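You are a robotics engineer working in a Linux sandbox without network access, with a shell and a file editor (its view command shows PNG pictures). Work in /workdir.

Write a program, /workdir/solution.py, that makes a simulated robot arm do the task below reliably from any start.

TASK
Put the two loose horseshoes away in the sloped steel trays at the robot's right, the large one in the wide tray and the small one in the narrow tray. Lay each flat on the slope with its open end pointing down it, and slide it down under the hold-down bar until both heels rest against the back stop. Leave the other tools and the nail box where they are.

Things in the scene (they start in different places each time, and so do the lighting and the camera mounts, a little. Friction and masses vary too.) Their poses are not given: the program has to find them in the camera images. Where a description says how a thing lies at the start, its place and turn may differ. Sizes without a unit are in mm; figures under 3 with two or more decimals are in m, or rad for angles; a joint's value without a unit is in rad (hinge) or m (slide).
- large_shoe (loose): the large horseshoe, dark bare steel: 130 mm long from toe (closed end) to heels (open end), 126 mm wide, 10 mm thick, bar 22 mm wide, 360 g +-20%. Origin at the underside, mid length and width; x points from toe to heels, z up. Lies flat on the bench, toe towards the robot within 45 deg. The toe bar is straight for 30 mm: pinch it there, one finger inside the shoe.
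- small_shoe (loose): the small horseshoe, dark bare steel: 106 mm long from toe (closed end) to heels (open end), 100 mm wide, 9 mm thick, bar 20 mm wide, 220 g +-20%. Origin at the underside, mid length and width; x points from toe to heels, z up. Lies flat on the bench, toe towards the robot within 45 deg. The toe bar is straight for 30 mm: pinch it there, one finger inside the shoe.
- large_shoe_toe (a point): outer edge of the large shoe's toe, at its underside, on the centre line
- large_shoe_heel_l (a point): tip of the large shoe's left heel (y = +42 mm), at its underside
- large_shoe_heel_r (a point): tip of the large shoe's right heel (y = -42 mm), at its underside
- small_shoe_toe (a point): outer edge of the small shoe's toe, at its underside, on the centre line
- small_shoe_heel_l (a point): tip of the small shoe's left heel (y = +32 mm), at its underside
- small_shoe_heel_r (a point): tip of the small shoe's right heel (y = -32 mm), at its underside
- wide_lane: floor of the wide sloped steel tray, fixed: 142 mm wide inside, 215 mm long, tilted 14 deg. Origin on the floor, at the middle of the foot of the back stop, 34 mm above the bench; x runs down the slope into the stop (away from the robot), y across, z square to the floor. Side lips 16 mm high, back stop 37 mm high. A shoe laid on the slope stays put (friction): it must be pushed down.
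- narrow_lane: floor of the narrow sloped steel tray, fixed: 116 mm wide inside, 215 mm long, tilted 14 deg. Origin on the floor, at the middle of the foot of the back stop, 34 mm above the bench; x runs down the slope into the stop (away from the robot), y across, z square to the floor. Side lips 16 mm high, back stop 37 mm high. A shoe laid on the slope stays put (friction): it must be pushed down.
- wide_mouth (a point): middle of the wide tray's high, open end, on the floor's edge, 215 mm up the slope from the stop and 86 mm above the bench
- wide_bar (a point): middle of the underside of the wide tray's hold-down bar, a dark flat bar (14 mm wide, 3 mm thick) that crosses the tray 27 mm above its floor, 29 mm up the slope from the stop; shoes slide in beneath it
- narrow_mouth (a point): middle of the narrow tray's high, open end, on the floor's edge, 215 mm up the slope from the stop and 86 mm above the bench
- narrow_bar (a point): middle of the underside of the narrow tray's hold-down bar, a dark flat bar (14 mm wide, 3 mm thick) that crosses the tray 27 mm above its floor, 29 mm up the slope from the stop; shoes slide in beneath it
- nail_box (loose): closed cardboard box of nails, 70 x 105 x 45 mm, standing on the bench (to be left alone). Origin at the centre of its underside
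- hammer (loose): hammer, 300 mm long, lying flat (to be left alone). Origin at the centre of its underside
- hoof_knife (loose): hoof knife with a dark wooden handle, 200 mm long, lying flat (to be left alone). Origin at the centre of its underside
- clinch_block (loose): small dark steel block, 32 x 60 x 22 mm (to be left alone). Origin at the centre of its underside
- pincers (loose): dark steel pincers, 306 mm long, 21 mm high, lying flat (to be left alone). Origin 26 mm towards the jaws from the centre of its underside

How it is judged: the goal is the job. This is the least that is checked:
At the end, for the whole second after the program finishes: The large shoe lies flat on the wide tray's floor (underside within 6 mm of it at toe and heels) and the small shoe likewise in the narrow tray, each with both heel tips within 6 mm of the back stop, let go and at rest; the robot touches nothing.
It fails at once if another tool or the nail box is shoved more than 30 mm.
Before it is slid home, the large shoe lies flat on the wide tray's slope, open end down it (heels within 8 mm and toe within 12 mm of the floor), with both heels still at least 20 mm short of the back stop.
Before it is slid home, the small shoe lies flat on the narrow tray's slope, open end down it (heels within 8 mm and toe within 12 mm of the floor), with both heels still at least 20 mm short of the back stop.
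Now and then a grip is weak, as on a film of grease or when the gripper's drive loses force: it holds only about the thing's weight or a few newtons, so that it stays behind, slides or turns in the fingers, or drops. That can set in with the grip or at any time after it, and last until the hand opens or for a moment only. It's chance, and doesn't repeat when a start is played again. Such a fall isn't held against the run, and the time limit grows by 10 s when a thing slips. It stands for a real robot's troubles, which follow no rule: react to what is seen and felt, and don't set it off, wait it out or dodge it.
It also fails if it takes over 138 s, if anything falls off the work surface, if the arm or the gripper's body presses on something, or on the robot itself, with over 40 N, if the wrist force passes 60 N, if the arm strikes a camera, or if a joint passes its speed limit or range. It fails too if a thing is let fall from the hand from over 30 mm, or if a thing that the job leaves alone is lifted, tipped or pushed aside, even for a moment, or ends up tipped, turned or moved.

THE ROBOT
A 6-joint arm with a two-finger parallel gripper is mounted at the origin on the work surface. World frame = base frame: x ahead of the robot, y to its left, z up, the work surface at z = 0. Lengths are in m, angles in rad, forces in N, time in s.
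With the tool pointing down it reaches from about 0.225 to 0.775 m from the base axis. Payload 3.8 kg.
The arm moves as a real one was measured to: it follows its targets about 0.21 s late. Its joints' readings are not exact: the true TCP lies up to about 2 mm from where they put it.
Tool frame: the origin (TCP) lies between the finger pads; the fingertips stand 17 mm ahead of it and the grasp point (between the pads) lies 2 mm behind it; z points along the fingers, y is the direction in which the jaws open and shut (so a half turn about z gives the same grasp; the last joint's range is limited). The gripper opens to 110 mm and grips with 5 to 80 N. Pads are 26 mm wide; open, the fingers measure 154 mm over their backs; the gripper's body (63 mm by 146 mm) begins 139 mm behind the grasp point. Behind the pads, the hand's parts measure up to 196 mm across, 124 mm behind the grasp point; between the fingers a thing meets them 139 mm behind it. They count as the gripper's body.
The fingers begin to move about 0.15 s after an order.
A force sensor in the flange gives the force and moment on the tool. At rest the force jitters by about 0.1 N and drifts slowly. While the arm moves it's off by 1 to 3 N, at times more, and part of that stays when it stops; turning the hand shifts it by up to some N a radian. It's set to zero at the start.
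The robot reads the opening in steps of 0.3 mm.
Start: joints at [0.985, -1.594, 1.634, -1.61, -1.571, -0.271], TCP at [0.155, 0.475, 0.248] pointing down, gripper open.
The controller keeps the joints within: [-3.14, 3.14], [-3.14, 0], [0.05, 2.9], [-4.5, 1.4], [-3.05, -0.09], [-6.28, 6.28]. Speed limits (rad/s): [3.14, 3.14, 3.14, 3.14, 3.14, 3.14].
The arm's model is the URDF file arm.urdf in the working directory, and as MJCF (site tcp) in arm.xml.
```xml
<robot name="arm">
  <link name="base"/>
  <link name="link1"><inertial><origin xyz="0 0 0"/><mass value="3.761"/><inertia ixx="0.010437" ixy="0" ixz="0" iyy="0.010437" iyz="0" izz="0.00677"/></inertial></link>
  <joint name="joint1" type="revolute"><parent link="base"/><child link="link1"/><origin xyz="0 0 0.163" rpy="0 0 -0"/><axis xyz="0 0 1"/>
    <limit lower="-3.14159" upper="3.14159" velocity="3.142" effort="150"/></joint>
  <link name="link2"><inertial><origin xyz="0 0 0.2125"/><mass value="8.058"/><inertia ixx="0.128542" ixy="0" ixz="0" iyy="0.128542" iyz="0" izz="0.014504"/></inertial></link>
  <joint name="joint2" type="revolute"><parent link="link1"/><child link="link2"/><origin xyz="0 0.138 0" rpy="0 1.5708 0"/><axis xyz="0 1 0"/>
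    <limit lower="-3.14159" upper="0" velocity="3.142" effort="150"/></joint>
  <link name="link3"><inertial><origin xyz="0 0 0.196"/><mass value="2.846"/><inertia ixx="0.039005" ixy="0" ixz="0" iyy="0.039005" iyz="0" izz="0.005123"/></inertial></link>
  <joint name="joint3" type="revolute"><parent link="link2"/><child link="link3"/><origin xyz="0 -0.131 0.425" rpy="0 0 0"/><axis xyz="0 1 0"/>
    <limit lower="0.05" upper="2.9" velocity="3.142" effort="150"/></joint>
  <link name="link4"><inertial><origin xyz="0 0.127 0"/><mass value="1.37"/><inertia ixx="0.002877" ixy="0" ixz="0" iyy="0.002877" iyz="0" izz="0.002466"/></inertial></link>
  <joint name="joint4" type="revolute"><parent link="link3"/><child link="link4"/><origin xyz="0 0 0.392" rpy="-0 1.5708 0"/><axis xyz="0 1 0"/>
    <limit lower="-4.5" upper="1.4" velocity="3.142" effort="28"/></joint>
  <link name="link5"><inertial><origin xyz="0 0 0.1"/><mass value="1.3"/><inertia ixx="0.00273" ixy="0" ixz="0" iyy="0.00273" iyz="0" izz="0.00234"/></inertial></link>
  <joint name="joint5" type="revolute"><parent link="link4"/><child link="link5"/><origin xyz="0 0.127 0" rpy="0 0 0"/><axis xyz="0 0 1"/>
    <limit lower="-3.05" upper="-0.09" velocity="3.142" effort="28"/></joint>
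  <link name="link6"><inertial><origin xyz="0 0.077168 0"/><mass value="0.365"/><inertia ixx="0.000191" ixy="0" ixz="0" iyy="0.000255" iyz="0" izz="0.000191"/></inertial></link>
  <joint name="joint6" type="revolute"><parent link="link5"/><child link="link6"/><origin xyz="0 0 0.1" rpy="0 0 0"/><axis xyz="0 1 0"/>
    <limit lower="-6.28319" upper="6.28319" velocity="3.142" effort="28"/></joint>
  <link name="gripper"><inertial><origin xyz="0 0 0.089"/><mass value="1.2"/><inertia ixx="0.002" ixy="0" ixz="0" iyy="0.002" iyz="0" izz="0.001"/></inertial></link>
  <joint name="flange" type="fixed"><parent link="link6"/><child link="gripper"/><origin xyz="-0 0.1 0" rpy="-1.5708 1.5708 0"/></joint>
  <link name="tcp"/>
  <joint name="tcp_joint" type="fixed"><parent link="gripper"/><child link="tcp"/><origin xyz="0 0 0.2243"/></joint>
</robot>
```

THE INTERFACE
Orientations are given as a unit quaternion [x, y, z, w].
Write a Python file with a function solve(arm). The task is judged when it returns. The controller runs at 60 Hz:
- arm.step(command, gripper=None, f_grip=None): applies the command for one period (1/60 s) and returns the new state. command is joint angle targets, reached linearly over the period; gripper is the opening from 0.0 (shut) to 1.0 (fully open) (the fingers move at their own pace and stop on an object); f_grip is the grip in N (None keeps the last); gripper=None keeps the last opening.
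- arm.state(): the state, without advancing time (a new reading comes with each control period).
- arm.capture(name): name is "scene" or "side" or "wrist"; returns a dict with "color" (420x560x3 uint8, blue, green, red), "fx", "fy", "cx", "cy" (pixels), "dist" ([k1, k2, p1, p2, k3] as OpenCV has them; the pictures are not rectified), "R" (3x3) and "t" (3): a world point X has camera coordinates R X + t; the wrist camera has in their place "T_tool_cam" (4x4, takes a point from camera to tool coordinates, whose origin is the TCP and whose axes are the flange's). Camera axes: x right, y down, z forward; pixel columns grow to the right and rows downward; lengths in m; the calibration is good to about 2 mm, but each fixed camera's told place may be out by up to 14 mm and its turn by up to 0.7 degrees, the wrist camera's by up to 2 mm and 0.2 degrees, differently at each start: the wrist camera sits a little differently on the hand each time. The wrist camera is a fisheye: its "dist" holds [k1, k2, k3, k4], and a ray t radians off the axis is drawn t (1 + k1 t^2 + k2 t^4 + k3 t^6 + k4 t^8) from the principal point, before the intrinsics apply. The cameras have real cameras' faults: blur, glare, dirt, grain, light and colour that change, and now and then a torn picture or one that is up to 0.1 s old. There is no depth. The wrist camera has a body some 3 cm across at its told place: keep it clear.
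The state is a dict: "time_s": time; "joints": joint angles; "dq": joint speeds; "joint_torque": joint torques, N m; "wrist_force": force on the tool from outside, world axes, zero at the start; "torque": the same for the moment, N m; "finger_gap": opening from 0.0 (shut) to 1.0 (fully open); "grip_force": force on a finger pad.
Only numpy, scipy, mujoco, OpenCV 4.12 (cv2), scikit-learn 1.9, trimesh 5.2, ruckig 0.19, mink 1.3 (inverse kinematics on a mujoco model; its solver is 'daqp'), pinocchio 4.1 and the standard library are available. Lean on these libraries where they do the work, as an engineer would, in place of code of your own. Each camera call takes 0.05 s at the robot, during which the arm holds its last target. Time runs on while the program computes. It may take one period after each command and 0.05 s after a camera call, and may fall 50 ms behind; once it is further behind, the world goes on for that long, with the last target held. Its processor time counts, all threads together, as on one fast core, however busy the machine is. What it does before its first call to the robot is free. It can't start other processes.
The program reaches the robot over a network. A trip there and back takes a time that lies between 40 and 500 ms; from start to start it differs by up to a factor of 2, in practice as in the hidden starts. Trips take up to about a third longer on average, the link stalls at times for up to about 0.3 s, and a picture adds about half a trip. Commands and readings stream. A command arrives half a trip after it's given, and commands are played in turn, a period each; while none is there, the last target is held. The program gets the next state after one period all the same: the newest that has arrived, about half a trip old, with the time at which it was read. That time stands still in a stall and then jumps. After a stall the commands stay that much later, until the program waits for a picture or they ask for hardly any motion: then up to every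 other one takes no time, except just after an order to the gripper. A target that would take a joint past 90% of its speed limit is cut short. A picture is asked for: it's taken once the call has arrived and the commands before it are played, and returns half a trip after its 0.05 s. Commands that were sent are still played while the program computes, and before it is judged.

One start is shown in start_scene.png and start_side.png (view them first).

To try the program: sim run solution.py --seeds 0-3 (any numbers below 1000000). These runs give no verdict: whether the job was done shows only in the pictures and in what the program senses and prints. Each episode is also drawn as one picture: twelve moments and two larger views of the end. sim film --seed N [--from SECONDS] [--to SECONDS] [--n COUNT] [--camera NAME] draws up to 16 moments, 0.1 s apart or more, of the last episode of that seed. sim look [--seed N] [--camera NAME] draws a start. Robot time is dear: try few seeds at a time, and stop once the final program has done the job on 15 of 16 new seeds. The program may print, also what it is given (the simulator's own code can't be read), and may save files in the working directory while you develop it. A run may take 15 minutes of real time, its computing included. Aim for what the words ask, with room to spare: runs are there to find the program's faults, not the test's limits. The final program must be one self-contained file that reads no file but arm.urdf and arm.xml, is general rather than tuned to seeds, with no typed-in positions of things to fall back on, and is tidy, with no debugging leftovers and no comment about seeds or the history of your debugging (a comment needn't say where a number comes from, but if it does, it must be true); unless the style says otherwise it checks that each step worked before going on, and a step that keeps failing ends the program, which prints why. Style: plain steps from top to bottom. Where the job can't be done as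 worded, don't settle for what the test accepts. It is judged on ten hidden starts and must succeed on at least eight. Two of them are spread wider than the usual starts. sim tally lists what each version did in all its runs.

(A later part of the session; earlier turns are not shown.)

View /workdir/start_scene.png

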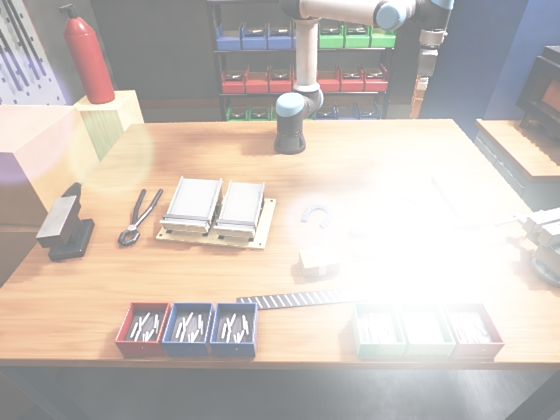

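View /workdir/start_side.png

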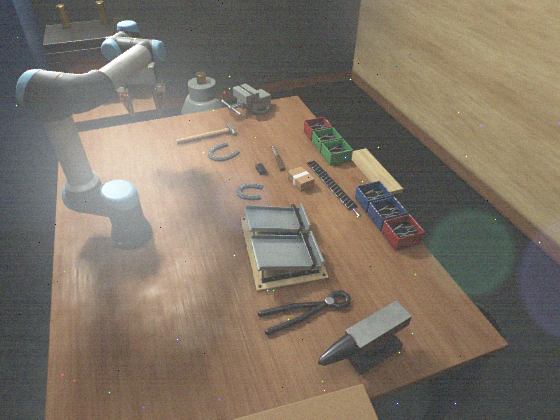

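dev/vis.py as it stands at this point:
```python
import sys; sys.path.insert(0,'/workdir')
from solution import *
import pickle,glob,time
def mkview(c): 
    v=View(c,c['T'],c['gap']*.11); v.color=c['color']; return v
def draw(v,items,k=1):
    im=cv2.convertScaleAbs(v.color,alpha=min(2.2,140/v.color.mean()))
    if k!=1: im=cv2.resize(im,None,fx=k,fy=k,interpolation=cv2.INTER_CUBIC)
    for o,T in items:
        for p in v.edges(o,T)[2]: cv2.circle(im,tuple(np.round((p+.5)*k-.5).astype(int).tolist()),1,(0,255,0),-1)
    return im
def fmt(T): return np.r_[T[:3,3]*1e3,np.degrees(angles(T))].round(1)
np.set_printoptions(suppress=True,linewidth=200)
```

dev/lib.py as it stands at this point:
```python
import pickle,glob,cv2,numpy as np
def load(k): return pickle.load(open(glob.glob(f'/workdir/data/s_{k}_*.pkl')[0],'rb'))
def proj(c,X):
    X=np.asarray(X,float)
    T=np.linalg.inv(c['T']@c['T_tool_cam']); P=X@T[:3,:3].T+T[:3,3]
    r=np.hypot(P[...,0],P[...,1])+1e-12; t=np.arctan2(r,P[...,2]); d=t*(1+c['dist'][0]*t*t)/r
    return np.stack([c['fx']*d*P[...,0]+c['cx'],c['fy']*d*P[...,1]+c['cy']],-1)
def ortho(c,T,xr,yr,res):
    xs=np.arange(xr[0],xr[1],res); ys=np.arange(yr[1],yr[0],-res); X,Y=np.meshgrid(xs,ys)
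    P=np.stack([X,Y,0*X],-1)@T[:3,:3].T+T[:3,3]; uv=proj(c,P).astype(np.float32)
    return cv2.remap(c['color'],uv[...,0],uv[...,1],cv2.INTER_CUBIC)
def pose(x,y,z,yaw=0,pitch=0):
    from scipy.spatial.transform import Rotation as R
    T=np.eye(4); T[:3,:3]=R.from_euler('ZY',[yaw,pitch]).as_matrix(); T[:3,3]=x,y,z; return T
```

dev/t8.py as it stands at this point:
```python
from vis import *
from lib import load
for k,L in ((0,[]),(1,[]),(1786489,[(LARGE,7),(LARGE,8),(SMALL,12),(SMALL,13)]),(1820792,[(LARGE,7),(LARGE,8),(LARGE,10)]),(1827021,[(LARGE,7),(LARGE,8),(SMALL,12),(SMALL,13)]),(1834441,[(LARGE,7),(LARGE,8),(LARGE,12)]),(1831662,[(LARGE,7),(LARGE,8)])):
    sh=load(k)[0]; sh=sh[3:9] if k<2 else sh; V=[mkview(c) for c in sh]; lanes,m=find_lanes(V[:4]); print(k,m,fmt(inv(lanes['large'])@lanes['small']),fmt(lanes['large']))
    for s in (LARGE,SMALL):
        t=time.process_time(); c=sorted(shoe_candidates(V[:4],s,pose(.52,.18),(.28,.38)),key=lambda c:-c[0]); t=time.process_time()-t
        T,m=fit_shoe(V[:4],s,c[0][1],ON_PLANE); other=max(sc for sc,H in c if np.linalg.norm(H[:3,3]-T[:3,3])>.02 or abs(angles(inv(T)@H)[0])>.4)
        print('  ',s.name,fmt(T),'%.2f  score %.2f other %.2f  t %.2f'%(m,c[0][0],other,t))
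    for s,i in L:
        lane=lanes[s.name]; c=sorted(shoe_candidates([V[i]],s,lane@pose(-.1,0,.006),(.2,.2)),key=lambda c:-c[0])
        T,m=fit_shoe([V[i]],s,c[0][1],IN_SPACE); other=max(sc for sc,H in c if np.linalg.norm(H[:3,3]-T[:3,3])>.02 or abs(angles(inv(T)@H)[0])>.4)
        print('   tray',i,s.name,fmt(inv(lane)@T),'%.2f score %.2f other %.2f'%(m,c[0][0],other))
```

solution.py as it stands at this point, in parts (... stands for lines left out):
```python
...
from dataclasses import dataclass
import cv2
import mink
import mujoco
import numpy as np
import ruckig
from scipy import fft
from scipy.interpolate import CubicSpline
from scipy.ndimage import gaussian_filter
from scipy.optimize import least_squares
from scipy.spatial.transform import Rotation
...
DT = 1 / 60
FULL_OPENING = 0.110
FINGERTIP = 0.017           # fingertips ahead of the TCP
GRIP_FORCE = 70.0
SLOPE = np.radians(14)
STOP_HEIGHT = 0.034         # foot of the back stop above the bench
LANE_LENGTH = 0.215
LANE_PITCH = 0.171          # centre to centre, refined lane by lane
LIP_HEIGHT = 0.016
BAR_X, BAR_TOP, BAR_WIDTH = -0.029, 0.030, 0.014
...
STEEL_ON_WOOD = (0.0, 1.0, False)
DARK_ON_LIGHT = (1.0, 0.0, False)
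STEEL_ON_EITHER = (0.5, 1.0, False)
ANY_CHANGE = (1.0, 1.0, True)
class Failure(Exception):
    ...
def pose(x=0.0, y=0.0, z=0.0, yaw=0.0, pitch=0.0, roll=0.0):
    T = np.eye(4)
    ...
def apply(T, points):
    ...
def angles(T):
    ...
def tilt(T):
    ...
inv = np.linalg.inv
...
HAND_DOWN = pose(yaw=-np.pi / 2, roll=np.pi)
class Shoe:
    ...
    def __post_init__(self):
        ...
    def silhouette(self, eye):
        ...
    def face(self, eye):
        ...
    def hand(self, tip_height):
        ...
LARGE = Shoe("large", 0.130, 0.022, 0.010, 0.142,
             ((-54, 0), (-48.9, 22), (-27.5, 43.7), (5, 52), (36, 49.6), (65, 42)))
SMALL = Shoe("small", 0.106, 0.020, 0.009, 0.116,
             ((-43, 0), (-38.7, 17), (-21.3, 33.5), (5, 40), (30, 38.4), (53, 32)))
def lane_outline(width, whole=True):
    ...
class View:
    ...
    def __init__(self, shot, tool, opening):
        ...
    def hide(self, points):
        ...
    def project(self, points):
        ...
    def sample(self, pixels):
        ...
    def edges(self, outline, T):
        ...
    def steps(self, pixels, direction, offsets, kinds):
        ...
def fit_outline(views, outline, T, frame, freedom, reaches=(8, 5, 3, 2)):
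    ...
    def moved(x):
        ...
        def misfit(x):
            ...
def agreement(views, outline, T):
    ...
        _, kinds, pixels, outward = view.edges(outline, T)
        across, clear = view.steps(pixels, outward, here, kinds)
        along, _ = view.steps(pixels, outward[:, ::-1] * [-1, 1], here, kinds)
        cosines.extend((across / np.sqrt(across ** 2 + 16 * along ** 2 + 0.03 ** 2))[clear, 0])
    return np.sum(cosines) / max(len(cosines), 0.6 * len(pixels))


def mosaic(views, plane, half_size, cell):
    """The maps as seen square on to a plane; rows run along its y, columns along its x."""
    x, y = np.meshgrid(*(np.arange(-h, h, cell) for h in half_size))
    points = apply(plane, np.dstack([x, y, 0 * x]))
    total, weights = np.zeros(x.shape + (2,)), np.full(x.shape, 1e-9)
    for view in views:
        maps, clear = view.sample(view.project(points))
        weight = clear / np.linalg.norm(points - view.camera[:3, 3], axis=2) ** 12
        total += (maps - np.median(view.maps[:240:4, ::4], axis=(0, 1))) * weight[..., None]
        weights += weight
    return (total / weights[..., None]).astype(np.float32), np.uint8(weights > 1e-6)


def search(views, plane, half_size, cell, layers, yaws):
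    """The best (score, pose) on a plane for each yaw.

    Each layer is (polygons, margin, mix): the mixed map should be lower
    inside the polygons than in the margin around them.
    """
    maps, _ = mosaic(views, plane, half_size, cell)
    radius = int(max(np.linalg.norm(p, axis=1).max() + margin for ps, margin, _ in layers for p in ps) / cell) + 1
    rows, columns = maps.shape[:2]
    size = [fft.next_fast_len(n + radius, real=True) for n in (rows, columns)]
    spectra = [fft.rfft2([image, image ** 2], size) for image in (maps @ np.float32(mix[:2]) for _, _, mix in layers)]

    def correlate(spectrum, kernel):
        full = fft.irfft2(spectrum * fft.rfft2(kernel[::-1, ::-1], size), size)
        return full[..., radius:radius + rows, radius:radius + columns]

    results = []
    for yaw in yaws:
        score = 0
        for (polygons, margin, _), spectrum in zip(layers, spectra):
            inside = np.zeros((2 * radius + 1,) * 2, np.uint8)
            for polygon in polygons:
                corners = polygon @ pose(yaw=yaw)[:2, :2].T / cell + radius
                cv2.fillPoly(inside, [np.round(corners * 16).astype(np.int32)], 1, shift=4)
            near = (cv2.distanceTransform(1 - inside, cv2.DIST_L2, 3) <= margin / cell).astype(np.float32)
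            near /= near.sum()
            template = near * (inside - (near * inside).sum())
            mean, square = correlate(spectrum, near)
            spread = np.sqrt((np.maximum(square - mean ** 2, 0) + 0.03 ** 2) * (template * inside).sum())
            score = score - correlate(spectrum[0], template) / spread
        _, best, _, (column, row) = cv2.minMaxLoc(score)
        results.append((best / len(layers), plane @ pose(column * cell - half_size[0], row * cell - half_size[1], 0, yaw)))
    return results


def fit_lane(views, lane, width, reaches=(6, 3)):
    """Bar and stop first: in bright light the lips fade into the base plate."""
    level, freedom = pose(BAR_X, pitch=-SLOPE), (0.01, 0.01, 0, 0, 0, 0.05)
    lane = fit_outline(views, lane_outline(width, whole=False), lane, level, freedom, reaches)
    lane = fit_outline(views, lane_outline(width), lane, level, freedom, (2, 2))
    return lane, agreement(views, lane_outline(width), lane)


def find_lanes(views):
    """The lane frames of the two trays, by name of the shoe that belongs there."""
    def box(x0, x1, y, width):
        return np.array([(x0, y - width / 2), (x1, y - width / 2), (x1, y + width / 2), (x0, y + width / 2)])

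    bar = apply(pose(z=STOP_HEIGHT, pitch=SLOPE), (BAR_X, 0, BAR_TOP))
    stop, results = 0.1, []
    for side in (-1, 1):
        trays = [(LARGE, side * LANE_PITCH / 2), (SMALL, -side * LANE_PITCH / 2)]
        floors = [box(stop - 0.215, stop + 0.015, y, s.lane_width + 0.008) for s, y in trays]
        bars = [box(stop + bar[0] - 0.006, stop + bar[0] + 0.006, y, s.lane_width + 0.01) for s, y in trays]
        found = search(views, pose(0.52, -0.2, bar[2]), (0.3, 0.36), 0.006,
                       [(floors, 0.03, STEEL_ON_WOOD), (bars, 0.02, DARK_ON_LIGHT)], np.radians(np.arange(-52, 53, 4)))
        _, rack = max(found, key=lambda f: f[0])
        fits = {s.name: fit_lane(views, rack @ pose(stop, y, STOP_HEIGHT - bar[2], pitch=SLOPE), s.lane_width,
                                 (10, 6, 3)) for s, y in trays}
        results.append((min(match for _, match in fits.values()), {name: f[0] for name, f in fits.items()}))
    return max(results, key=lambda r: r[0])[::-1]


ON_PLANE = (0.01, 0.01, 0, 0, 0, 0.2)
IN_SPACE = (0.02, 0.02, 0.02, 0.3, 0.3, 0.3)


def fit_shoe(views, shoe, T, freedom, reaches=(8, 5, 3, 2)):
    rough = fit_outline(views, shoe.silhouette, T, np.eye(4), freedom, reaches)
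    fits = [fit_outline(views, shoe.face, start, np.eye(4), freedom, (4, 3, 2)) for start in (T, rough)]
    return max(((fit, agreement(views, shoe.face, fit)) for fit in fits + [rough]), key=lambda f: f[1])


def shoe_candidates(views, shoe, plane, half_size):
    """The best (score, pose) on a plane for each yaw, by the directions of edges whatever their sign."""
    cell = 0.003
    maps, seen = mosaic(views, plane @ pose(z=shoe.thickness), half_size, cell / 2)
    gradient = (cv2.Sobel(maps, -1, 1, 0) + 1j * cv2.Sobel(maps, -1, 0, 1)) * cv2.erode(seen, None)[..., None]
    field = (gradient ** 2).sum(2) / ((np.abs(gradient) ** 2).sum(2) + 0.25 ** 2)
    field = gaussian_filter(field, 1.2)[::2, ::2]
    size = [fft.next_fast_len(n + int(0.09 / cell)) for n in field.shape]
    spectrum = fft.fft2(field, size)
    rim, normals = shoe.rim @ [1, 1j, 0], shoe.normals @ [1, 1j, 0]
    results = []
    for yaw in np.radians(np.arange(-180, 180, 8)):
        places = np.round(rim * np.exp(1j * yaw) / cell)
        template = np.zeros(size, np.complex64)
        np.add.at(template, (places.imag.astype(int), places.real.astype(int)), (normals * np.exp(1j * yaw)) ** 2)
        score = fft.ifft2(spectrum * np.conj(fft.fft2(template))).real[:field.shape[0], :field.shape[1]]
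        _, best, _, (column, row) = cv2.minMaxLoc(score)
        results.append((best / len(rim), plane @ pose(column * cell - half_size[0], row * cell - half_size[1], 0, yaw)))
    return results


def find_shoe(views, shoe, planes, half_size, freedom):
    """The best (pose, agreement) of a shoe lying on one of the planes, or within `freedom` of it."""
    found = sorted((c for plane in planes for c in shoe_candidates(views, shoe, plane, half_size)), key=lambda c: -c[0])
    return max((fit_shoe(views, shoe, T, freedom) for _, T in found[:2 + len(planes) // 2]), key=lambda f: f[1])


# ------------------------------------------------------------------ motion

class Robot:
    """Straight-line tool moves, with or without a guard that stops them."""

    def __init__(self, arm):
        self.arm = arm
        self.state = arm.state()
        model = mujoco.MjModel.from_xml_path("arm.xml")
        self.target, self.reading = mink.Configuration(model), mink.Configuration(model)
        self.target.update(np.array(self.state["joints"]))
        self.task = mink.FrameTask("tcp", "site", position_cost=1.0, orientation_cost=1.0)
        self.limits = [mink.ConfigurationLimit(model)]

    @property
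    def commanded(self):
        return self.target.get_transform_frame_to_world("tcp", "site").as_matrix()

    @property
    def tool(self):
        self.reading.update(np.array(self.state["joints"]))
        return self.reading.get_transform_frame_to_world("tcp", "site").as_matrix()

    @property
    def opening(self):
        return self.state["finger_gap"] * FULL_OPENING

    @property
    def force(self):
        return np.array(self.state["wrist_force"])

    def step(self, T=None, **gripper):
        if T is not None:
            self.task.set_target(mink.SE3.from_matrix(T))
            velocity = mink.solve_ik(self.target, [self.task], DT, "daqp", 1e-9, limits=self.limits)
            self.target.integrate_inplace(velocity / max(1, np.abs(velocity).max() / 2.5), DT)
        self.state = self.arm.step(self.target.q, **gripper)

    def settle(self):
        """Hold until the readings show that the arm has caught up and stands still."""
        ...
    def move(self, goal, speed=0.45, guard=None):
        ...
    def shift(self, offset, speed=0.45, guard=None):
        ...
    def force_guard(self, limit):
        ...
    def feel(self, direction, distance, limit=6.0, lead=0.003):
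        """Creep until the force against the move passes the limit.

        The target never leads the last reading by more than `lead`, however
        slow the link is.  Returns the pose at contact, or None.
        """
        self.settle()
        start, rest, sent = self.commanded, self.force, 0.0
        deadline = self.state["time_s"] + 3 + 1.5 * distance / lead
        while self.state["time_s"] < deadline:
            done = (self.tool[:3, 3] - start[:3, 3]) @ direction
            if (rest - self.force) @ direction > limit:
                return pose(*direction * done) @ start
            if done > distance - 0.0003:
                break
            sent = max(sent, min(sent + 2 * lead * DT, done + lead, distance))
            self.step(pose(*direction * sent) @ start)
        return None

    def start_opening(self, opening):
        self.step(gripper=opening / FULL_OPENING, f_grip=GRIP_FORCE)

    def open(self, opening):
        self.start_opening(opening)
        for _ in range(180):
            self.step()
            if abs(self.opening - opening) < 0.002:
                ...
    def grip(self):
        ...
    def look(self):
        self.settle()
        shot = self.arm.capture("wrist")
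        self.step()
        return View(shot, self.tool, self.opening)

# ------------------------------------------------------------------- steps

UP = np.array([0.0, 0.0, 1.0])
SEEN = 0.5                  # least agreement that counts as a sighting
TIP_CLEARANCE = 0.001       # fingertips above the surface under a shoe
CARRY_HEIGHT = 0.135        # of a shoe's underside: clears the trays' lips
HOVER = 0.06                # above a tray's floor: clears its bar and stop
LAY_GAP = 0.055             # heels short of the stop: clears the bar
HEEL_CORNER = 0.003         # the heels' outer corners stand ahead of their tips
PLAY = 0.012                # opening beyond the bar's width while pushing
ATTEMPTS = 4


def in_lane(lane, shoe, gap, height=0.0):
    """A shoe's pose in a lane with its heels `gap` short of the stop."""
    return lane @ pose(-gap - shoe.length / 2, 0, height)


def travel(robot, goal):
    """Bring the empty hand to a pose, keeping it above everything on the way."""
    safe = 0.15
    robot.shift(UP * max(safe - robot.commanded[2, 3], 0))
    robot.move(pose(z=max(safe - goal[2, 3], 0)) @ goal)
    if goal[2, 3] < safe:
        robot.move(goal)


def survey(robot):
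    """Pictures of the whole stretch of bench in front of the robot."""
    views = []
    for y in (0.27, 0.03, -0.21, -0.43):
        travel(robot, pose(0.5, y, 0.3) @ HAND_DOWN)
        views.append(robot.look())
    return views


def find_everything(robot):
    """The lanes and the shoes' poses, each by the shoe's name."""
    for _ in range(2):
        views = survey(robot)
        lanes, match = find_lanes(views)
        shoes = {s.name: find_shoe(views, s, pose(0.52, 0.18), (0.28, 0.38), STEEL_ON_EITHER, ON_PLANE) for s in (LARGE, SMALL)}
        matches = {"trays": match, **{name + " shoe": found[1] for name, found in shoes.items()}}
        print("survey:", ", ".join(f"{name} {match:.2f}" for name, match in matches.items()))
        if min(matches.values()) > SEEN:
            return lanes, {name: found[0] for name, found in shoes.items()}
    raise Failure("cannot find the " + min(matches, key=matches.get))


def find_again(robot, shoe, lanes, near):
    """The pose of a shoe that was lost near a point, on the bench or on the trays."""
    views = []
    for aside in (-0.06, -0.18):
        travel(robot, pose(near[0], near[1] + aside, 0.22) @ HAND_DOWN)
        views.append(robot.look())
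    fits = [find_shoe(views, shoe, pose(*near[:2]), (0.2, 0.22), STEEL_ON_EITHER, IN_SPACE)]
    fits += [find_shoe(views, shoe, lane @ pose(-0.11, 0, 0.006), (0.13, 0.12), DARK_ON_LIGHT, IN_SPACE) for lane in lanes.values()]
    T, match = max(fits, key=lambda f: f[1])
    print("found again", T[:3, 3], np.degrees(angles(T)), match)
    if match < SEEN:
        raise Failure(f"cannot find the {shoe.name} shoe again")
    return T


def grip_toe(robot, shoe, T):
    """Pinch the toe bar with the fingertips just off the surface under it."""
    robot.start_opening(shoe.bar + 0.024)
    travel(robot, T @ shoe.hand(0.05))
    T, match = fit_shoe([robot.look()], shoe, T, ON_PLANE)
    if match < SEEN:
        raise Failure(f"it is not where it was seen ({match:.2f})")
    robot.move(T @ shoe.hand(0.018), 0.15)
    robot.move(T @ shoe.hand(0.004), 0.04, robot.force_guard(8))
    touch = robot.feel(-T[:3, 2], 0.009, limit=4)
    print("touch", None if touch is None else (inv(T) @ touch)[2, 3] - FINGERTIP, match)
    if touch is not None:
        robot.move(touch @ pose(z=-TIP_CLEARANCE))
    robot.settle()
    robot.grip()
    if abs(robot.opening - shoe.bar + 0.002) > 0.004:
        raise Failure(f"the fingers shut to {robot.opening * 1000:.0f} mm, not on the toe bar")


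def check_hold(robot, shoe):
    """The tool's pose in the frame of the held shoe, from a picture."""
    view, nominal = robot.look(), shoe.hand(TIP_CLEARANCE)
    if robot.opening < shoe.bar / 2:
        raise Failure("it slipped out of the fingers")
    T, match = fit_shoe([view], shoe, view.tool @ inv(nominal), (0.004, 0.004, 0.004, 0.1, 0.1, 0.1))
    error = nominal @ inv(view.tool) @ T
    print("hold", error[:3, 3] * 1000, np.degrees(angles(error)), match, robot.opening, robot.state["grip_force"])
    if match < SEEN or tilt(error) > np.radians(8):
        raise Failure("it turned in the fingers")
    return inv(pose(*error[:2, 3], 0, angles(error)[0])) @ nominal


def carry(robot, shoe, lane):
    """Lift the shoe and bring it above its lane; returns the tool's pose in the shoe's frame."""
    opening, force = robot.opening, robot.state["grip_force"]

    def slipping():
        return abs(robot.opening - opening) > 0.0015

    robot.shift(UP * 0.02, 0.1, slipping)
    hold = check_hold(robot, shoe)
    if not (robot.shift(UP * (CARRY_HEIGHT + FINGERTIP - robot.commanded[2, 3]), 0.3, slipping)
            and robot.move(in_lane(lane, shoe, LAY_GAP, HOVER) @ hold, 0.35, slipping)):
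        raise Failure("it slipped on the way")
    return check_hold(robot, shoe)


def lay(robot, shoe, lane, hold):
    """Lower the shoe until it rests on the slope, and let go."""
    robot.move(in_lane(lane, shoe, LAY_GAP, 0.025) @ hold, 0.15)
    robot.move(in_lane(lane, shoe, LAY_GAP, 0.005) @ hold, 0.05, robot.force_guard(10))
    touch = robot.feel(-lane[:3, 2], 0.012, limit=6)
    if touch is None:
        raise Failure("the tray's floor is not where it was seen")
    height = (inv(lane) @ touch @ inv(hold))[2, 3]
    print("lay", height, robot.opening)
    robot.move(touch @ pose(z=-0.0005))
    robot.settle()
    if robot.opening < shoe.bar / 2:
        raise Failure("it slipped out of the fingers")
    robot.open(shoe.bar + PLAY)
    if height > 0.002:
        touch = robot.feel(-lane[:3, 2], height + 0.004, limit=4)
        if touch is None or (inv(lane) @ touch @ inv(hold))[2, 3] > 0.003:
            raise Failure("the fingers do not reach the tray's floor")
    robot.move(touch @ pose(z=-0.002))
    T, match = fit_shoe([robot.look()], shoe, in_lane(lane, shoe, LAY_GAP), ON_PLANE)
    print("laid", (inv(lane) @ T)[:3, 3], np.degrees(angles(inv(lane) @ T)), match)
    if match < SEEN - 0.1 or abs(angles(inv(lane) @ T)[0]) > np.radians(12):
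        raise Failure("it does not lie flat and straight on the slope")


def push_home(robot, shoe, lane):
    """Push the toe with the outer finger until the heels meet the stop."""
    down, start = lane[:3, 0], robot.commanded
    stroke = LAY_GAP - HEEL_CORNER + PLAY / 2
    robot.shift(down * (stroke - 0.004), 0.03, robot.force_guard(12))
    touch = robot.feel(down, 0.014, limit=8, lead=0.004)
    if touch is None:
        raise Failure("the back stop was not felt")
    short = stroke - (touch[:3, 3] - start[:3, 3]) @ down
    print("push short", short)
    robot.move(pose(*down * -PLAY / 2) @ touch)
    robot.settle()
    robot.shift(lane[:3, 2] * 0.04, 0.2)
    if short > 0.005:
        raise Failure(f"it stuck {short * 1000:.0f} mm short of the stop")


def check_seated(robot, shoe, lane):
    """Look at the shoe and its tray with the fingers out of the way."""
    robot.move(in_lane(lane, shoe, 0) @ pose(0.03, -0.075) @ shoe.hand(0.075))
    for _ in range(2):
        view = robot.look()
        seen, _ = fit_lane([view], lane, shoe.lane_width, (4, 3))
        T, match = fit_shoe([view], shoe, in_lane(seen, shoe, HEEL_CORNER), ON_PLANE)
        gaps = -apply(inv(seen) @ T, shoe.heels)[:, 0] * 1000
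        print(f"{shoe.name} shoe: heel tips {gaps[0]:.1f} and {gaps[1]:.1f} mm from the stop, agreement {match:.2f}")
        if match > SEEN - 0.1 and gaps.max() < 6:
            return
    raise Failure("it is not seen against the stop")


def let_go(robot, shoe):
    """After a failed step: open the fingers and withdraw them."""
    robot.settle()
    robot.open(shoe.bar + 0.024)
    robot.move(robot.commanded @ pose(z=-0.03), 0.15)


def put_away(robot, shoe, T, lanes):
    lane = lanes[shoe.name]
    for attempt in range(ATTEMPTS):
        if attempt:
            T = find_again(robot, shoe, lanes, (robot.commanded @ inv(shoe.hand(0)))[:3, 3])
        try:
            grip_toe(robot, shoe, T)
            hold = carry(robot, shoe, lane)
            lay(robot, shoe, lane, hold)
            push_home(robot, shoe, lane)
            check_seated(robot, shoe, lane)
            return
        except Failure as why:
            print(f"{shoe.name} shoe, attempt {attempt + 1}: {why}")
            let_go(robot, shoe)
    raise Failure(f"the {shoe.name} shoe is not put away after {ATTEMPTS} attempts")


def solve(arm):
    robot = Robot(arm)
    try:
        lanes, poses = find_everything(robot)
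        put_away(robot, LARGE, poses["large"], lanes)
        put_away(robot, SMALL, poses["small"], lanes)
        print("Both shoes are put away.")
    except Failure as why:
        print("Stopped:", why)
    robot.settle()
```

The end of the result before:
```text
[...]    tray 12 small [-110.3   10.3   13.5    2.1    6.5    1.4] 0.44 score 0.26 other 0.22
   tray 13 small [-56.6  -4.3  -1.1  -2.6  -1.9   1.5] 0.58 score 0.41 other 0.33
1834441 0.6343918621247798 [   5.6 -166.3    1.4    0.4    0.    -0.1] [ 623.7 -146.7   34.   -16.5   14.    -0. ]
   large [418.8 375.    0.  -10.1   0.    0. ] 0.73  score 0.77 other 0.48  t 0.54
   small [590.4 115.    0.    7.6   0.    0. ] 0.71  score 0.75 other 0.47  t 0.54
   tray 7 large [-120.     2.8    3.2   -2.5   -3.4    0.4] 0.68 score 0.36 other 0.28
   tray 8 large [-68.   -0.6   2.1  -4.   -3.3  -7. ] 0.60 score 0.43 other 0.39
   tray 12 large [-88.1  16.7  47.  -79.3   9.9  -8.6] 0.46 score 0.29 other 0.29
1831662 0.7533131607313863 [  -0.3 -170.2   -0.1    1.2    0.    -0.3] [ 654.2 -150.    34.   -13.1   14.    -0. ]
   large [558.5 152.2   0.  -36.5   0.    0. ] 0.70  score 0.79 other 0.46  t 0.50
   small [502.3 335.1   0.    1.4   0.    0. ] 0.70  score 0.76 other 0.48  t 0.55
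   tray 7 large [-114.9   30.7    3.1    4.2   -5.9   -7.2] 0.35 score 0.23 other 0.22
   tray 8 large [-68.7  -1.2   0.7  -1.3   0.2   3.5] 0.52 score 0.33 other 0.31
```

```bash
cd /workdir; python - <<'EOF'
s=open('solution.py').read()
# ---- vision
a=s.index("def search("); b=s.index("def fit_lane(")
s=s[:a]+s[b:]
a=s.index("def find_lanes("); b=s.index("ON_PLANE = ")
s=s[:a]+'''def rack_candidate(maps, cell, layers):
    """The (column, row, yaw) at which a template correlates best with a mosaic.

    Each layer is (polygons, margin, kind of edge around the polygons).
    """
    radius = int(max(np.linalg.norm(p, axis=1).max() + margin for ps, margin, _ in layers for p in ps) / cell) + 1
    rows, columns = maps.shape[:2]
    size = [fft.next_fast_len(n + radius, real=True) for n in (rows, columns)]
    spectra = [fft.rfft2([image, image ** 2], size) for image in (maps @ np.float32(kind[:2]) for _, _, kind in layers)]

    def correlate(spectrum, kernel):
        full = fft.irfft2(spectrum * fft.rfft2(kernel[::-1, ::-1], size), size)
        return full[..., radius:radius + rows, radius:radius + columns]

    results = []
    for yaw in np.radians(np.arange(-56, 57, 4)):
        score = 0
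        for (polygons, margin, _), spectrum in zip(layers, spectra):
            inside = np.zeros((2 * radius + 1,) * 2, np.uint8)
            for polygon in polygons:
                corners = polygon @ pose(yaw=yaw)[:2, :2].T / cell + radius
                cv2.fillPoly(inside, [np.round(corners * 16).astype(np.int32)], 1, shift=4)
            near = (cv2.distanceTransform(1 - inside, cv2.DIST_L2, 3) <= margin / cell).astype(np.float32)
            near /= near.sum()
            template = near * (inside - (near * inside).sum())
            mean, square = correlate(spectrum, near)
            spread = np.sqrt((np.maximum(square - mean ** 2, 0) + 0.03 ** 2) * (template * inside).sum())
            score = score - correlate(spectrum[0], template) / spread
        _, best, _, (column, row) = cv2.minMaxLoc(score)
        results.append((best, column, row, yaw))
    return max(results)[1:]


def find_lanes(views):
    """The trays' lane frames, by name of the shoe that belongs there, and the worse one's agreement."""
    def box(x0, x1, y, width):
        return np.array([(x0, y - width / 2), (x1, y - width / 2), (x1, y + width / 2), (x0, y + width / 2)])

    bar_x, _, bar_z = apply(pose(z=STOP_HEIGHT, pitch=SLOPE), (BAR_X, 0, BAR_TOP))
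    right_side, half_size, cell, stop = pose(0.52, -0.24, bar_z), (0.3, 0.36), 0.006, 0.1
    maps, _ = mosaic(views, right_side, half_size, cell)
    results = []
    for side in (-1, 1):
        trays = [(LARGE, side * LANE_PITCH / 2), (SMALL, -side * LANE_PITCH / 2)]
        floors = [box(stop - LANE_LENGTH, stop + 0.015, y, s.lane_width + 0.008) for s, y in trays]
        bars = [box(stop + bar_x - 0.006, stop + bar_x + 0.006, y, s.lane_width + 0.01) for s, y in trays]
        column, row, yaw = rack_candidate(maps, cell, [(floors, 0.03, STEEL_ON_WOOD), (bars, 0.02, DARK_ON_LIGHT)])
        rack = right_side @ pose(column * cell - half_size[0], row * cell - half_size[1], STOP_HEIGHT - bar_z, yaw)
        fits = {s.name: best_of(fit_lane(views, rack @ pose(stop + dx, y, pitch=SLOPE), s.lane_width, (10, 6, 3))
                                for dx in (-0.012, 0, 0.012)) for s, y in trays}
        results.append(({name: fit[0] for name, fit in fits.items()}, min(match for _, match in fits.values())))
    return best_of(results)


'''+s[b:]
s=s.replace('''def mosaic(''','''def best_of(fits):
    return max(fits, key=lambda fit: fit[1])


def mosaic(''')
s=s.replace('"""The maps as seen square on to a plane; rows run along its y, columns along its x."""','"""The maps as seen square on to a plane (rows along its y, columns along its x), and where they are known."""')
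s=s.replace("return max(((fit, agreement(views, shoe.face, fit)) for fit in fits + [rough]), key=lambda f: f[1])","return best_of((fit, agreement(views, shoe.face, fit)) for fit in fits + [rough])")
s=s.replace('''    rim, normals = shoe.rim @ [1, 1j, 0], shoe.normals @ [1, 1j, 0]''','''    rim, normals = (part @ [1, 1j, 0] for part in shoe.face(None)[:2])''')
a=s.index("def find_shoe("); b=s.index("# ------------------------------------------------------------------ motion")
s=s[:a]+'''def alike(A, B):
    return np.linalg.norm(A[:3, 3] - B[:3, 3]) < 0.015 and A[:3, 0] @ B[:3, 0] > 0.94


def find_shoe(views, shoe, planes, half_size, freedom, tries):
    """The best (pose, agreement) of a shoe lying on one of the planes, or within `freedom` of it."""
    other, starts, fits = LARGE if shoe is SMALL else SMALL, [], []
    for _, T in sorted((c for plane in planes for c in shoe_candidates(views, shoe, plane, half_size)), key=lambda c: -c[0]):
        if len(starts) < tries and not any(alike(T, start) for start in starts):
            starts.append(T)
            fits.append(fit_shoe(views, shoe, T, freedom))
    for T, match in sorted(fits, key=lambda fit: -fit[1]):
        if match < SEEN or match > fit_shoe(views, other, T, freedom)[1]:
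            return T, match
    return T, 0.0


'''+s[b:]
s=s.replace("ON_PLANE = (0.01","SEEN = 0.48                 # least agreement that counts as a sighting\nON_PLANE = (0.01")
# ---- motion
s=s.replace('''        self.state = self.arm.step(self.target.q, **gripper)
''','''        self.state = self.arm.step(self.target.q, **gripper)
        if self.holding:
            self.last_held = self.tool
''')
s=s.replace('''        self.limits = [mink.ConfigurationLimit(model)]
''','''        self.limits = [mink.ConfigurationLimit(model)]
        self.shut, self.last_held = False, None
''')
s=s.replace('''    @property
    def force(self):''','''    @property
    def holding(self):
        return self.shut and self.opening > 0.004

    @property
    def force(self):''')
s=s.replace('''    def start_opening(self, opening):
''','''    def start_opening(self, opening):
        self.shut = opening == 0
''')
s=s.replace('''    def start_opening(''','''    def press(self, frame, push):
        """Press along a frame's x, yielding sideways and upwards until the force points straight back."""
        start, offset, felt = self.commanded, np.zeros(3), []
        for _ in range(int(6 / DT)):
            felt.append(frame[:3, :3].T @ (self.force - self.rest) + [push, 0, 0])
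            excess = np.mean(felt[-10:], axis=0)
            if len(felt) > 1.5 / DT and (np.abs(excess) < (4.0, 0.8, 3.0)).all():
                break
            offset = np.clip(offset + excess * (0.00012, 0.0003, 0.00008) * DT, -0.008, 0.008)
            self.step(pose(*frame[:3, :3] @ offset) @ start)
        print("press", len(felt) * DT, offset * 1000, excess)

    def start_opening(''')
s=s.replace("start, rest, sent = self.commanded, self.force, 0.0","start, self.rest, sent = self.commanded, self.force, 0.0").replace("if (rest - self.force) @ direction","if (self.rest - self.force) @ direction")
s=s.replace("self.shut, self.last_held = False, None","self.shut, self.last_held, self.rest = False, None, self.force")
# ---- steps
s=s[:s.index("UP = np.array")]+'''UP = np.array([0.0, 0.0, 1.0])
BENCH = np.eye(4)
TIP_CLEARANCE = 0.001       # fingertips above the surface under a shoe
CARRY_HEIGHT = 0.135        # of a shoe's underside: clears the trays' lips
HOVER = 0.06                # above a tray's floor: clears its bar and stop
LAY_GAP = 0.055             # heels short of the stop: clears the bar
HEEL_CORNER = 0.003         # the heels' outer corners stand ahead of their tips
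ASTRIDE = 0.024             # opening beyond the toe bar's width, going down over it
PLAY = 0.012                # the same while pushing
ATTEMPTS = 6


def in_lane(lane, shoe, gap, height=0.0):
    """A shoe's pose in a lane with its heels `gap` short of the stop."""
    return lane @ pose(-gap - shoe.length / 2, 0, height)


def heel_gaps(lane, shoe, T):
    return -apply(inv(lane) @ T, shoe.heels)[:, 0]


def lies_straight(lane, shoe, T):
    """Whether the shoe lies flat on the lane's floor with its open end down the slope."""
    local = inv(lane) @ T
    return (abs(local[1, 3]) < 0.015 and abs(local[2, 3]) < 0.002 and local[0, 0] > np.cos(np.radians(15))
            and -LANE_LENGTH + 0.008 < local[0, 3] - shoe.length / 2 < 0)


def travel(robot, goal):
    """Bring the empty hand to a pose, keeping it above everything on the way."""
    safe, start = 0.15, robot.commanded
    if np.linalg.norm(goal[:2, 3] - start[:2, 3]) > 0.03:
        robot.shift(UP * max(safe - start[2, 3], 0))
        robot.move(pose(z=max(safe - goal[2, 3], 0)) @ goal)
    robot.move(goal)


def survey(robot):
    """Pictures of the whole stretch of bench in front of the robot."""
    views = []
    for y in (0.29, 0.04, -0.21, -0.44):
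        travel(robot, pose(0.5, y, 0.3) @ HAND_DOWN)
        views.append(robot.look())
    return views


def find_everything(robot):
    """The lanes and the shoes' poses, each by the shoe's name."""
    for _ in range(3):
        views = survey(robot)
        lanes, match = find_lanes(views)
        shoes = {s.name: find_shoe(views, s, [pose(0.5, 0.22)], (0.26, 0.36), ON_PLANE, 3) for s in (LARGE, SMALL)}
        matches = {"trays": match, **{name + " shoe": fit[1] for name, fit in shoes.items()}}
        print("Survey, agreement:", ", ".join(f"{name} {match:.2f}" for name, match in matches.items()))
        if min(matches.values()) > SEEN:
            return lanes, {name: fit[0] for name, fit in shoes.items()}
    raise Failure("cannot find the " + min(matches, key=matches.get))


def resting_planes(lanes, near):
    """Where a shoe dropped near a point may lie: on the bench, on the trays, or leaning on them."""
    planes = [pose(*near[:2])]
    for shoe in (LARGE, SMALL):
        lane = lanes[shoe.name]
        x, y, _ = apply(inv(lane), near)
        if abs(y) < 0.25:
            planes.append(lane @ pose(x, y, 0.008))
            level = lane @ pose(pitch=-SLOPE)
            for side in (-1, 1):
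                edge = level @ pose(-0.13, side * (shoe.lane_width / 2 + 0.04), 0.01)
                planes += [edge @ pose(roll=-side * lean) for lean in (0.4, 0.8)]
            planes += [level @ pose(-LANE_LENGTH - 0.04, 0, 0.015, pitch=-0.7)]
    return planes


def find_again(robot, shoe, lanes, T):
    """The pose of a shoe after a failed attempt; T is where it was last seen or held."""
    near = T[:3, 3]
    if near[2] < 0.03 and tilt(T) < 0.1:
        flat = pose(*near[:2], 0, angles(T)[0])
        travel(robot, flat @ shoe.hand(0.05))
        T, match = fit_shoe([robot.look()], shoe, flat, ON_PLANE)
        if match > SEEN + 0.12:
            return T
    views = []
    for wider in ([(-0.05, -0.07), (0.05, -0.10)], [(0, 0.07), (0, -0.22)]):
        for x, y in wider:
            travel(robot, pose(near[0] + x, near[1] + y, 0.24) @ HAND_DOWN)
            views.append(robot.look())
        T, match = find_shoe(views, shoe, resting_planes(lanes, near), (0.045 * len(views) + 0.05,) * 2, IN_SPACE, 6)
        print("found again", T[:3, 3], np.degrees(angles(T)), match)
        for surface in (BENCH, *lanes.values()):
            local = inv(surface) @ T
            if abs(local[2, 3]) < 0.008 and tilt(local) < 0.15:
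                flat, flat_match = fit_shoe(views, shoe, surface @ pose(*local[:2, 3], 0, angles(local)[0]), ON_PLANE)
                print("flat", flat_match)
                if flat_match > max(match - 0.04, SEEN):
                    return flat
        if match > SEEN:
            return T
    raise Failure("it is not to be seen")


def straddle(robot, shoe, T):
    """Lower the open fingers over the toe bar until they are just off the surface under it."""
    robot.start_opening(shoe.bar + ASTRIDE)
    lean = Rotation.align_vectors(UP, T[:3, 2])[0].as_rotvec() * max(1 - 0.45 / max(tilt(T), 1e-6), 0)

    def hand(height):
        """Square to the shoe unless that leans the hand too far; closing draws the heels back from what is near them."""
        tips = T @ pose(shoe.pinch_x - 0.001)
        tips[:3, :3] = Rotation.from_rotvec(lean).as_matrix() @ tips[:3, :3]
        return tips @ pose(z=FINGERTIP + height) @ HAND_DOWN

    travel(robot, hand(0.05))
    T, match = fit_shoe([robot.look()], shoe, T, ON_PLANE)
    if match < SEEN - 0.08:
        raise Failure("it is not where it was seen")
    robot.move(hand(0.018), 0.15)
    robot.move(hand(0.004), 0.04, robot.force_guard(8))
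    touch = robot.feel(hand(0)[:3, 2], 0.008, limit=4)
    print("touch", None if touch is None else (inv(T) @ touch)[2, 3] - FINGERTIP, match)
    if touch is not None:
        robot.move(touch @ pose(z=-TIP_CLEARANCE))
    return T


def see_hold(robot, shoe):
    """The held shoe's pose relative to a true grip; None if the picture does not show it near one."""
    view = robot.look()
    if not robot.holding:
        raise Failure("it slipped out of the fingers")
    true = view.tool @ inv(shoe.hand(TIP_CLEARANCE))
    T, match = fit_shoe([view], shoe, true, (0.004, 0.004, 0.004, 0.1, 0.1, 0.1))
    print("hold", (inv(true) @ T)[:3, 3] * 1000, np.degrees(angles(inv(true) @ T)), match, robot.opening, robot.state["grip_force"])
    return inv(true) @ T if match > SEEN and tilt(inv(true) @ T) < 0.12 else None


def pick_up(robot, shoe, T, lanes):
    """Pinch the toe bar, lift the shoe a little, and check that it came along."""
    robot.settle()
    robot.grip()
    if not shoe.bar * 0.4 < robot.opening < shoe.bar + 0.004:
        raise Failure(f"the fingers shut to {robot.opening * 1000:.0f} mm, not on the toe bar")
    for lane in lanes.values():
        x, y, z = apply(inv(lane) @ T, shoe.rim).T
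        if np.abs(y).max() < 0.08 and -0.04 < x.max() < 0.01 and z.max() < LIP_HEIGHT:
            robot.shift(lane[:3, 0] * -(x.max() + 0.045), 0.04, robot.force_guard(15))     # out from under the bar
    resting = robot.commanded
    robot.shift(UP * 0.02, 0.1)
    if see_hold(robot, shoe) is None or robot.state["grip_force"] < GRIP_FORCE / 2:
        robot.move(pose(z=0.003) @ resting, 0.05)
        raise Failure("the grip is weak or the shoe turned in it")


def carry(robot, shoe, lane):
    """Bring the shoe above its lane; returns the tool's pose in the shoe's frame."""
    hold, opening = shoe.hand(TIP_CLEARANCE), robot.opening
    above = in_lane(lane, shoe, LAY_GAP, HOVER) @ hold

    def slipping():
        return abs(robot.opening - opening) > 0.0015

    if not (robot.shift(UP * max(CARRY_HEIGHT + FINGERTIP - robot.commanded[2, 3], 0), 0.3, slipping)
            and robot.move(above, 0.35, slipping)):
        sag = UP * (0.08 if see_hold(robot, shoe) is None else 0.015)
        robot.shift(UP * max(CARRY_HEIGHT + FINGERTIP - robot.commanded[2, 3], 0) + sag, 0.2)
        robot.move(pose(*sag) @ above, 0.25, lambda: not robot.holding)
    error = see_hold(robot, shoe)
    return hold if error is None else inv(pose(*error[:2, 3], 0, angles(error)[0])) @ hold


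def lay(robot, shoe, lane, hold):
    """Lower the shoe until it rests on the slope, let go, and check how it lies."""
    target = in_lane(lane, shoe, LAY_GAP)
    robot.move(target @ pose(z=HOVER) @ hold, 0.15)
    robot.move(target @ pose(z=0.025) @ hold, 0.15)
    robot.move(target @ pose(z=0.005) @ hold, 0.05, robot.force_guard(12))
    touch = robot.feel(-lane[:3, 2], (inv(target) @ robot.commanded @ inv(hold))[2, 3] + 0.007, limit=7)
    if touch is None:
        raise Failure("the tray's floor is not where it was seen")
    robot.move(touch @ pose(z=-0.0005))
    robot.settle()
    if not robot.holding:
        raise Failure("it slipped out of the fingers")
    robot.open(shoe.bar + PLAY)
    height = (inv(target) @ touch @ inv(hold))[2, 3]
    print("lay", height, robot.opening)
    if height > 0.0015:
        touch = robot.feel(-lane[:3, 2], height + 0.004, limit=4)
        if touch is None or (inv(target) @ touch @ inv(hold))[2, 3] > 0.003:
            raise Failure("the fingers do not reach the tray's floor")
    robot.move(touch @ pose(z=-0.0015))
    T, match = fit_shoe([robot.look()], shoe, target, ON_PLANE)
    print("laid", (inv(lane) @ T)[:3, 3], np.degrees(angles(inv(lane) @ T)), match)
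    if match < SEEN - 0.08 or not lies_straight(lane, shoe, T):
        raise Failure("it does not lie flat and straight on the slope")
    return T


def push_home(robot, shoe, lane, T):
    """Push the toe with the outer finger, held square to the lane, until both heels bear on the stop."""
    down = lane[:3, 0]
    x, y, _ = apply(inv(lane) @ T, (shoe.pinch_x, 0, 0))
    z = apply(inv(lane), robot.commanded[:3, 3])[2]
    home = -shoe.length - HEEL_CORNER + (shoe.bar + PLAY) / 2
    robot.start_opening(shoe.bar + PLAY)
    robot.move(lane @ pose(x, y, z) @ HAND_DOWN, 0.05)
    if x < home - 0.005:
        robot.move(lane @ pose(home - 0.005, y / 2, z) @ HAND_DOWN, 0.03, robot.force_guard(12))
    touch = robot.feel(down, 0.02, limit=8, lead=0.004)
    if touch is None:
        raise Failure("the back stop was not felt")
    robot.move(pose(*down * 0.002) @ touch)
    robot.press(lane, 16.0)
    short = home - apply(inv(lane), robot.tool[:3, 3])[0]
    print("push short", short)
    robot.shift(down * -0.011, 0.05)
    robot.shift(lane[:3, 2] * 0.04, 0.2)
    if short > 0.005:
        raise Failure(f"it stuck {short * 1000:.0f} mm short of the stop")


def check_seated(robot, shoe, lane):
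    """Look at the shoe and its tray with the fingers out of the way."""
    travel(robot, in_lane(lane, shoe, 0) @ pose(0.03, -0.075) @ shoe.hand(0.09))
    for _ in range(2):
        view = robot.look()
        seen, _ = fit_lane([view], lane, shoe.lane_width, (4, 3))
        T, match = fit_shoe([view], shoe, in_lane(seen, shoe, HEEL_CORNER), ON_PLANE)
        gaps = heel_gaps(seen, shoe, T) * 1000
        print(f"The {shoe.name} shoe's heel tips are {gaps[0]:.1f} and {gaps[1]:.1f} mm from the stop (agreement {match:.2f}).")
        if match > SEEN - 0.08 and gaps.max() < 5.5:
            return
    raise Failure("it is not seen against the stop")


def put_away(robot, shoe, T, lanes):
    """All steps for one shoe; after a failed one, find it again and go on from how it lies."""
    lane, laid = lanes[shoe.name], False
    for attempt in range(1, ATTEMPTS + 1):
        robot.last_held = None
        try:
            if attempt > 1:
                T = find_again(robot, shoe, lanes, T)
            T = straddle(robot, shoe, T)
            if not (lies_straight(lane, shoe, T) and (laid or heel_gaps(lane, shoe, T).min() > 0.025)):
                pick_up(robot, shoe, T, lanes)
                hold = carry(robot, shoe, lane)
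                T = lay(robot, shoe, lane, hold)
            laid = True
            push_home(robot, shoe, lane, T)
            check_seated(robot, shoe, lane)
            return
        except Failure as why:
            print(f"The {shoe.name} shoe, attempt {attempt}: {why}.")
        if robot.last_held is not None:
            T = robot.last_held @ inv(shoe.hand(0))
        robot.settle()
        robot.open(shoe.bar + ASTRIDE)
        robot.move(robot.commanded @ pose(z=-0.03), 0.15)
    raise Failure(f"the {shoe.name} shoe is not put away after {ATTEMPTS} attempts")


def solve(arm):
    robot = Robot(arm)
    try:
        lanes, poses = find_everything(robot)
        put_away(robot, LARGE, poses["large"], lanes)
        put_away(robot, SMALL, poses["small"], lanes)
        print("Both shoes are put away.")
    except Failure as why:
        print(f"Stopped: {why}.")
    robot.settle()
'''
open('solution.py','w').write(s)
EOF
cat > dev/t8.py <<'EOF'
from vis import *
from lib import load
import solution
bo=solution.best_of
for k,L in ((0,[]),(1,[]),(1786489,[(LARGE,7),(LARGE,8),(SMALL,12),(SMALL,13)]),(1820792,[(LARGE,8),(LARGE,10)]),(1827021,[(LARGE,7),(LARGE,8),(SMALL,13)]),(1834441,[(LARGE,8),(LARGE,12)]),(1831662,[(LARGE,8)])):
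    sh=load(k)[0]; sh=sh[3:9] if k<2 else sh; V=[mkview(c) for c in sh]; t=time.process_time(); lanes,m=find_lanes(V[:4]); print(k,m,fmt(inv(lanes['large'])@lanes['small']),fmt(lanes['large']),time.process_time()-t)
    print('  swapped',fit_lane(V[:4],lanes['large'],.116,(10,6,3))[1],fit_lane(V[:4],lanes['small'],.142,(10,6,3))[1],'per view',[round(agreement([v],lane_outline(s.lane_width),lanes[s.name]),2) for s in (LARGE,SMALL) for v in V[1:4]])
    for s in (LARGE,SMALL):
        t=time.process_time(); T,m=find_shoe(V[:4],s,[pose(.5,.22)],(.26,.36),ON_PLANE,3); print('  ',s.name,fmt(T),'%.2f t %.2f'%(m,time.process_time()-t))
    for s,i in L:
        lane=lanes[s.name]; t=time.process_time(); T,m=find_shoe([V[i]],s,resting_planes(lanes,apply(lane,(-.12,0,.06))),(.14,.14),IN_SPACE,6)
        print('   tray',i,s.name,fmt(inv(lane)@T),'%.2f t %.2f'%(m,time.process_time()-t))
EOF
python dev/t8.py
```

```text
0 0.6307937918567642 [  3.5 167.    0.9  -1.6   0.    0.4] [ 606.  -308.9   34.   -22.6   14.    -0. ] 1.6896369040000003
  swapped 0.4986765095086617 0.46260909470472045 per view [np.float64(0.06), np.float64(0.79), np.float64(0.67), np.float64(0.1), np.float64(0.64), np.float64(0.74)]
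   large [533.5 107.8   0.   -1.1   0.    0. ] 0.74 t 1.58
   small [503.8 379.5   0.  -25.    0.    0. ] 0.74 t 1.39
1 0.7396860244784462 [ -3.  172.3  -0.8   0.4   0.   -0.1] [ 643.3 -233.7   34.     3.7   14.     0. ] 1.4704124739999997
  swapped 0.6593858830016154 0.5235903948864753 per view [np.float64(0.14), np.float64(0.81), np.float64(0.8), np.float64(0.69), np.float64(0.75), np.float64(0.43)]
   large [577.3 320.2   0.  -50.6   0.    0. ] 0.73 t 1.42
   small [465.6 139.7   0.   39.9   0.    0. ] 0.72 t 1.51
1786489 0.7128870001096217 [ -0.7 170.6  -0.2   0.3   0.   -0.1] [ 563.2 -411.9   34.   -22.    14.    -0. ] 1.1420883069999999
  swapped 0.5883912532074886 0.5078218116169074 per view [np.float64(0.0), np.float64(0.85), np.float64(0.69), np.float64(0.47), np.float64(0.73), np.float64(0.75)]
   large [589.6  49.4   0.   15.9   0.    0. ] 0.71 t 1.45
   small [443.1 333.7   0.  -34.7   0.    0. ] 0.71 t 1.44
   tray 7 large [-120.1    0.9    0.9   -1.    -1.8   -0.3] 0.68 t 2.41
   tray 8 large [-51.9  -4.7 -31.5 -86.6  25.5  13.4] 0.46 t 2.36
   tray 12 small [-108.7    1.1    2.9   -1.6   -2.2   -0.5] 0.69 t 2.43
   tray 13 small [ -65.3   10.9   75.2 -118.3  -35.9   27.5] 0.44 t 1.98
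1820792 0.5816761928460237 [ -8.5 172.5  -2.1   0.5   0.   -0.1] [ 632.6 -310.    34.    -7.5   14.    -0. ] 1.6261077379999982
  swapped 0.46705148235302485 0.3872906256035339 per view [np.float64(0.07), np.float64(0.76), np.float64(0.59), np.float64(0.65), np.float64(0.59), np.float64(-0.01)]
   large [528.7 371.4   0.  -15.    0.    0. ] 0.75 t 1.33
   small [452.4  91.4   0.  -35.5   0.    0. ] 0.73 t 1.40
   tray 8 large [-69.8  -1.   -0.7  -2.9  -0.    0.1] 0.61 t 2.64
   tray 10 large [-69.6  -0.7  -0.6  -2.9  -0.8  -0.6] 0.61 t 2.67
1827021 0.8206560122592951 [ -5.4 170.4  -1.4   0.7   0.   -0.2] [ 613.8 -358.2   34.   -22.    14.    -0. ] 1.6743735399999977
  swapped 0.6788580916425196 0.464082807800557 per view [np.float64(-0.0), np.float64(0.83), np.float64(0.85), np.float64(0.67), np.float64(0.84), np.float64(0.63)]
   large [557.6 258.5   0.   34.1   0.    0. ] 0.73 t 1.41
   small [437.9 439.6   0.   32.    0.    0. ] 0.74 t 1.31
   tray 7 large [-101.9   73.7   27.6 -171.    -1.5   49.1] 0.36 t 1.84
   tray 8 large [-67.4  -2.3  -2.4   2.4  -6.2  -2.1] 0.65 t 2.43
   tray 13 small [ -76.7  -63.3   26.  -170.4   24.4  -43.3] 0.60 t 1.58
1834441 0.635004159248965 [   5.6 -166.4    1.4    0.4    0.    -0.1] [ 623.8 -146.7   34.   -16.5   14.    -0. ] 1.5655600629999995
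  swapped 0.5395578827937461 0.3628412129437655 per view [np.float64(0.78), np.float64(0.64), np.float64(0.12), np.float64(0.1), np.float64(0.76), np.float64(0.55)]
   large [418.8 375.    0.  -10.1   0.    0. ] 0.73 t 1.23
   small [590.4 115.    0.    7.6   0.    0. ] 0.71 t 1.25
   tray 8 large [-68.   -0.7   2.3  -4.1  -2.7  -6.7] 0.60 t 2.25
   tray 12 large [ -60.8    5.7  -38.8 -102.6   15.8   14.4] 0.37 t 2.02
1831662 0.7540576456880947 [  -0.4 -170.2   -0.1    1.1    0.    -0.3] [ 654.2 -150.    34.   -13.1   14.     0. ] 1.6051154359999984
  swapped 0.6143426909324449 0.5362123820068124 per view [np.float64(0.69), np.float64(0.8), np.float64(0.27), np.float64(-0.0), np.float64(0.82), np.float64(0.8)]
   large [558.6 152.2   0.  -36.6   0.    0. ] 0.70 t 1.44
   small [502.3 335.1   0.    1.4   0.    0. ] 0.70 t 1.43
   tray 8 large [-68.5  -1.4   0.5  -0.7  -0.1   0.3] 0.52 t 2.47
```

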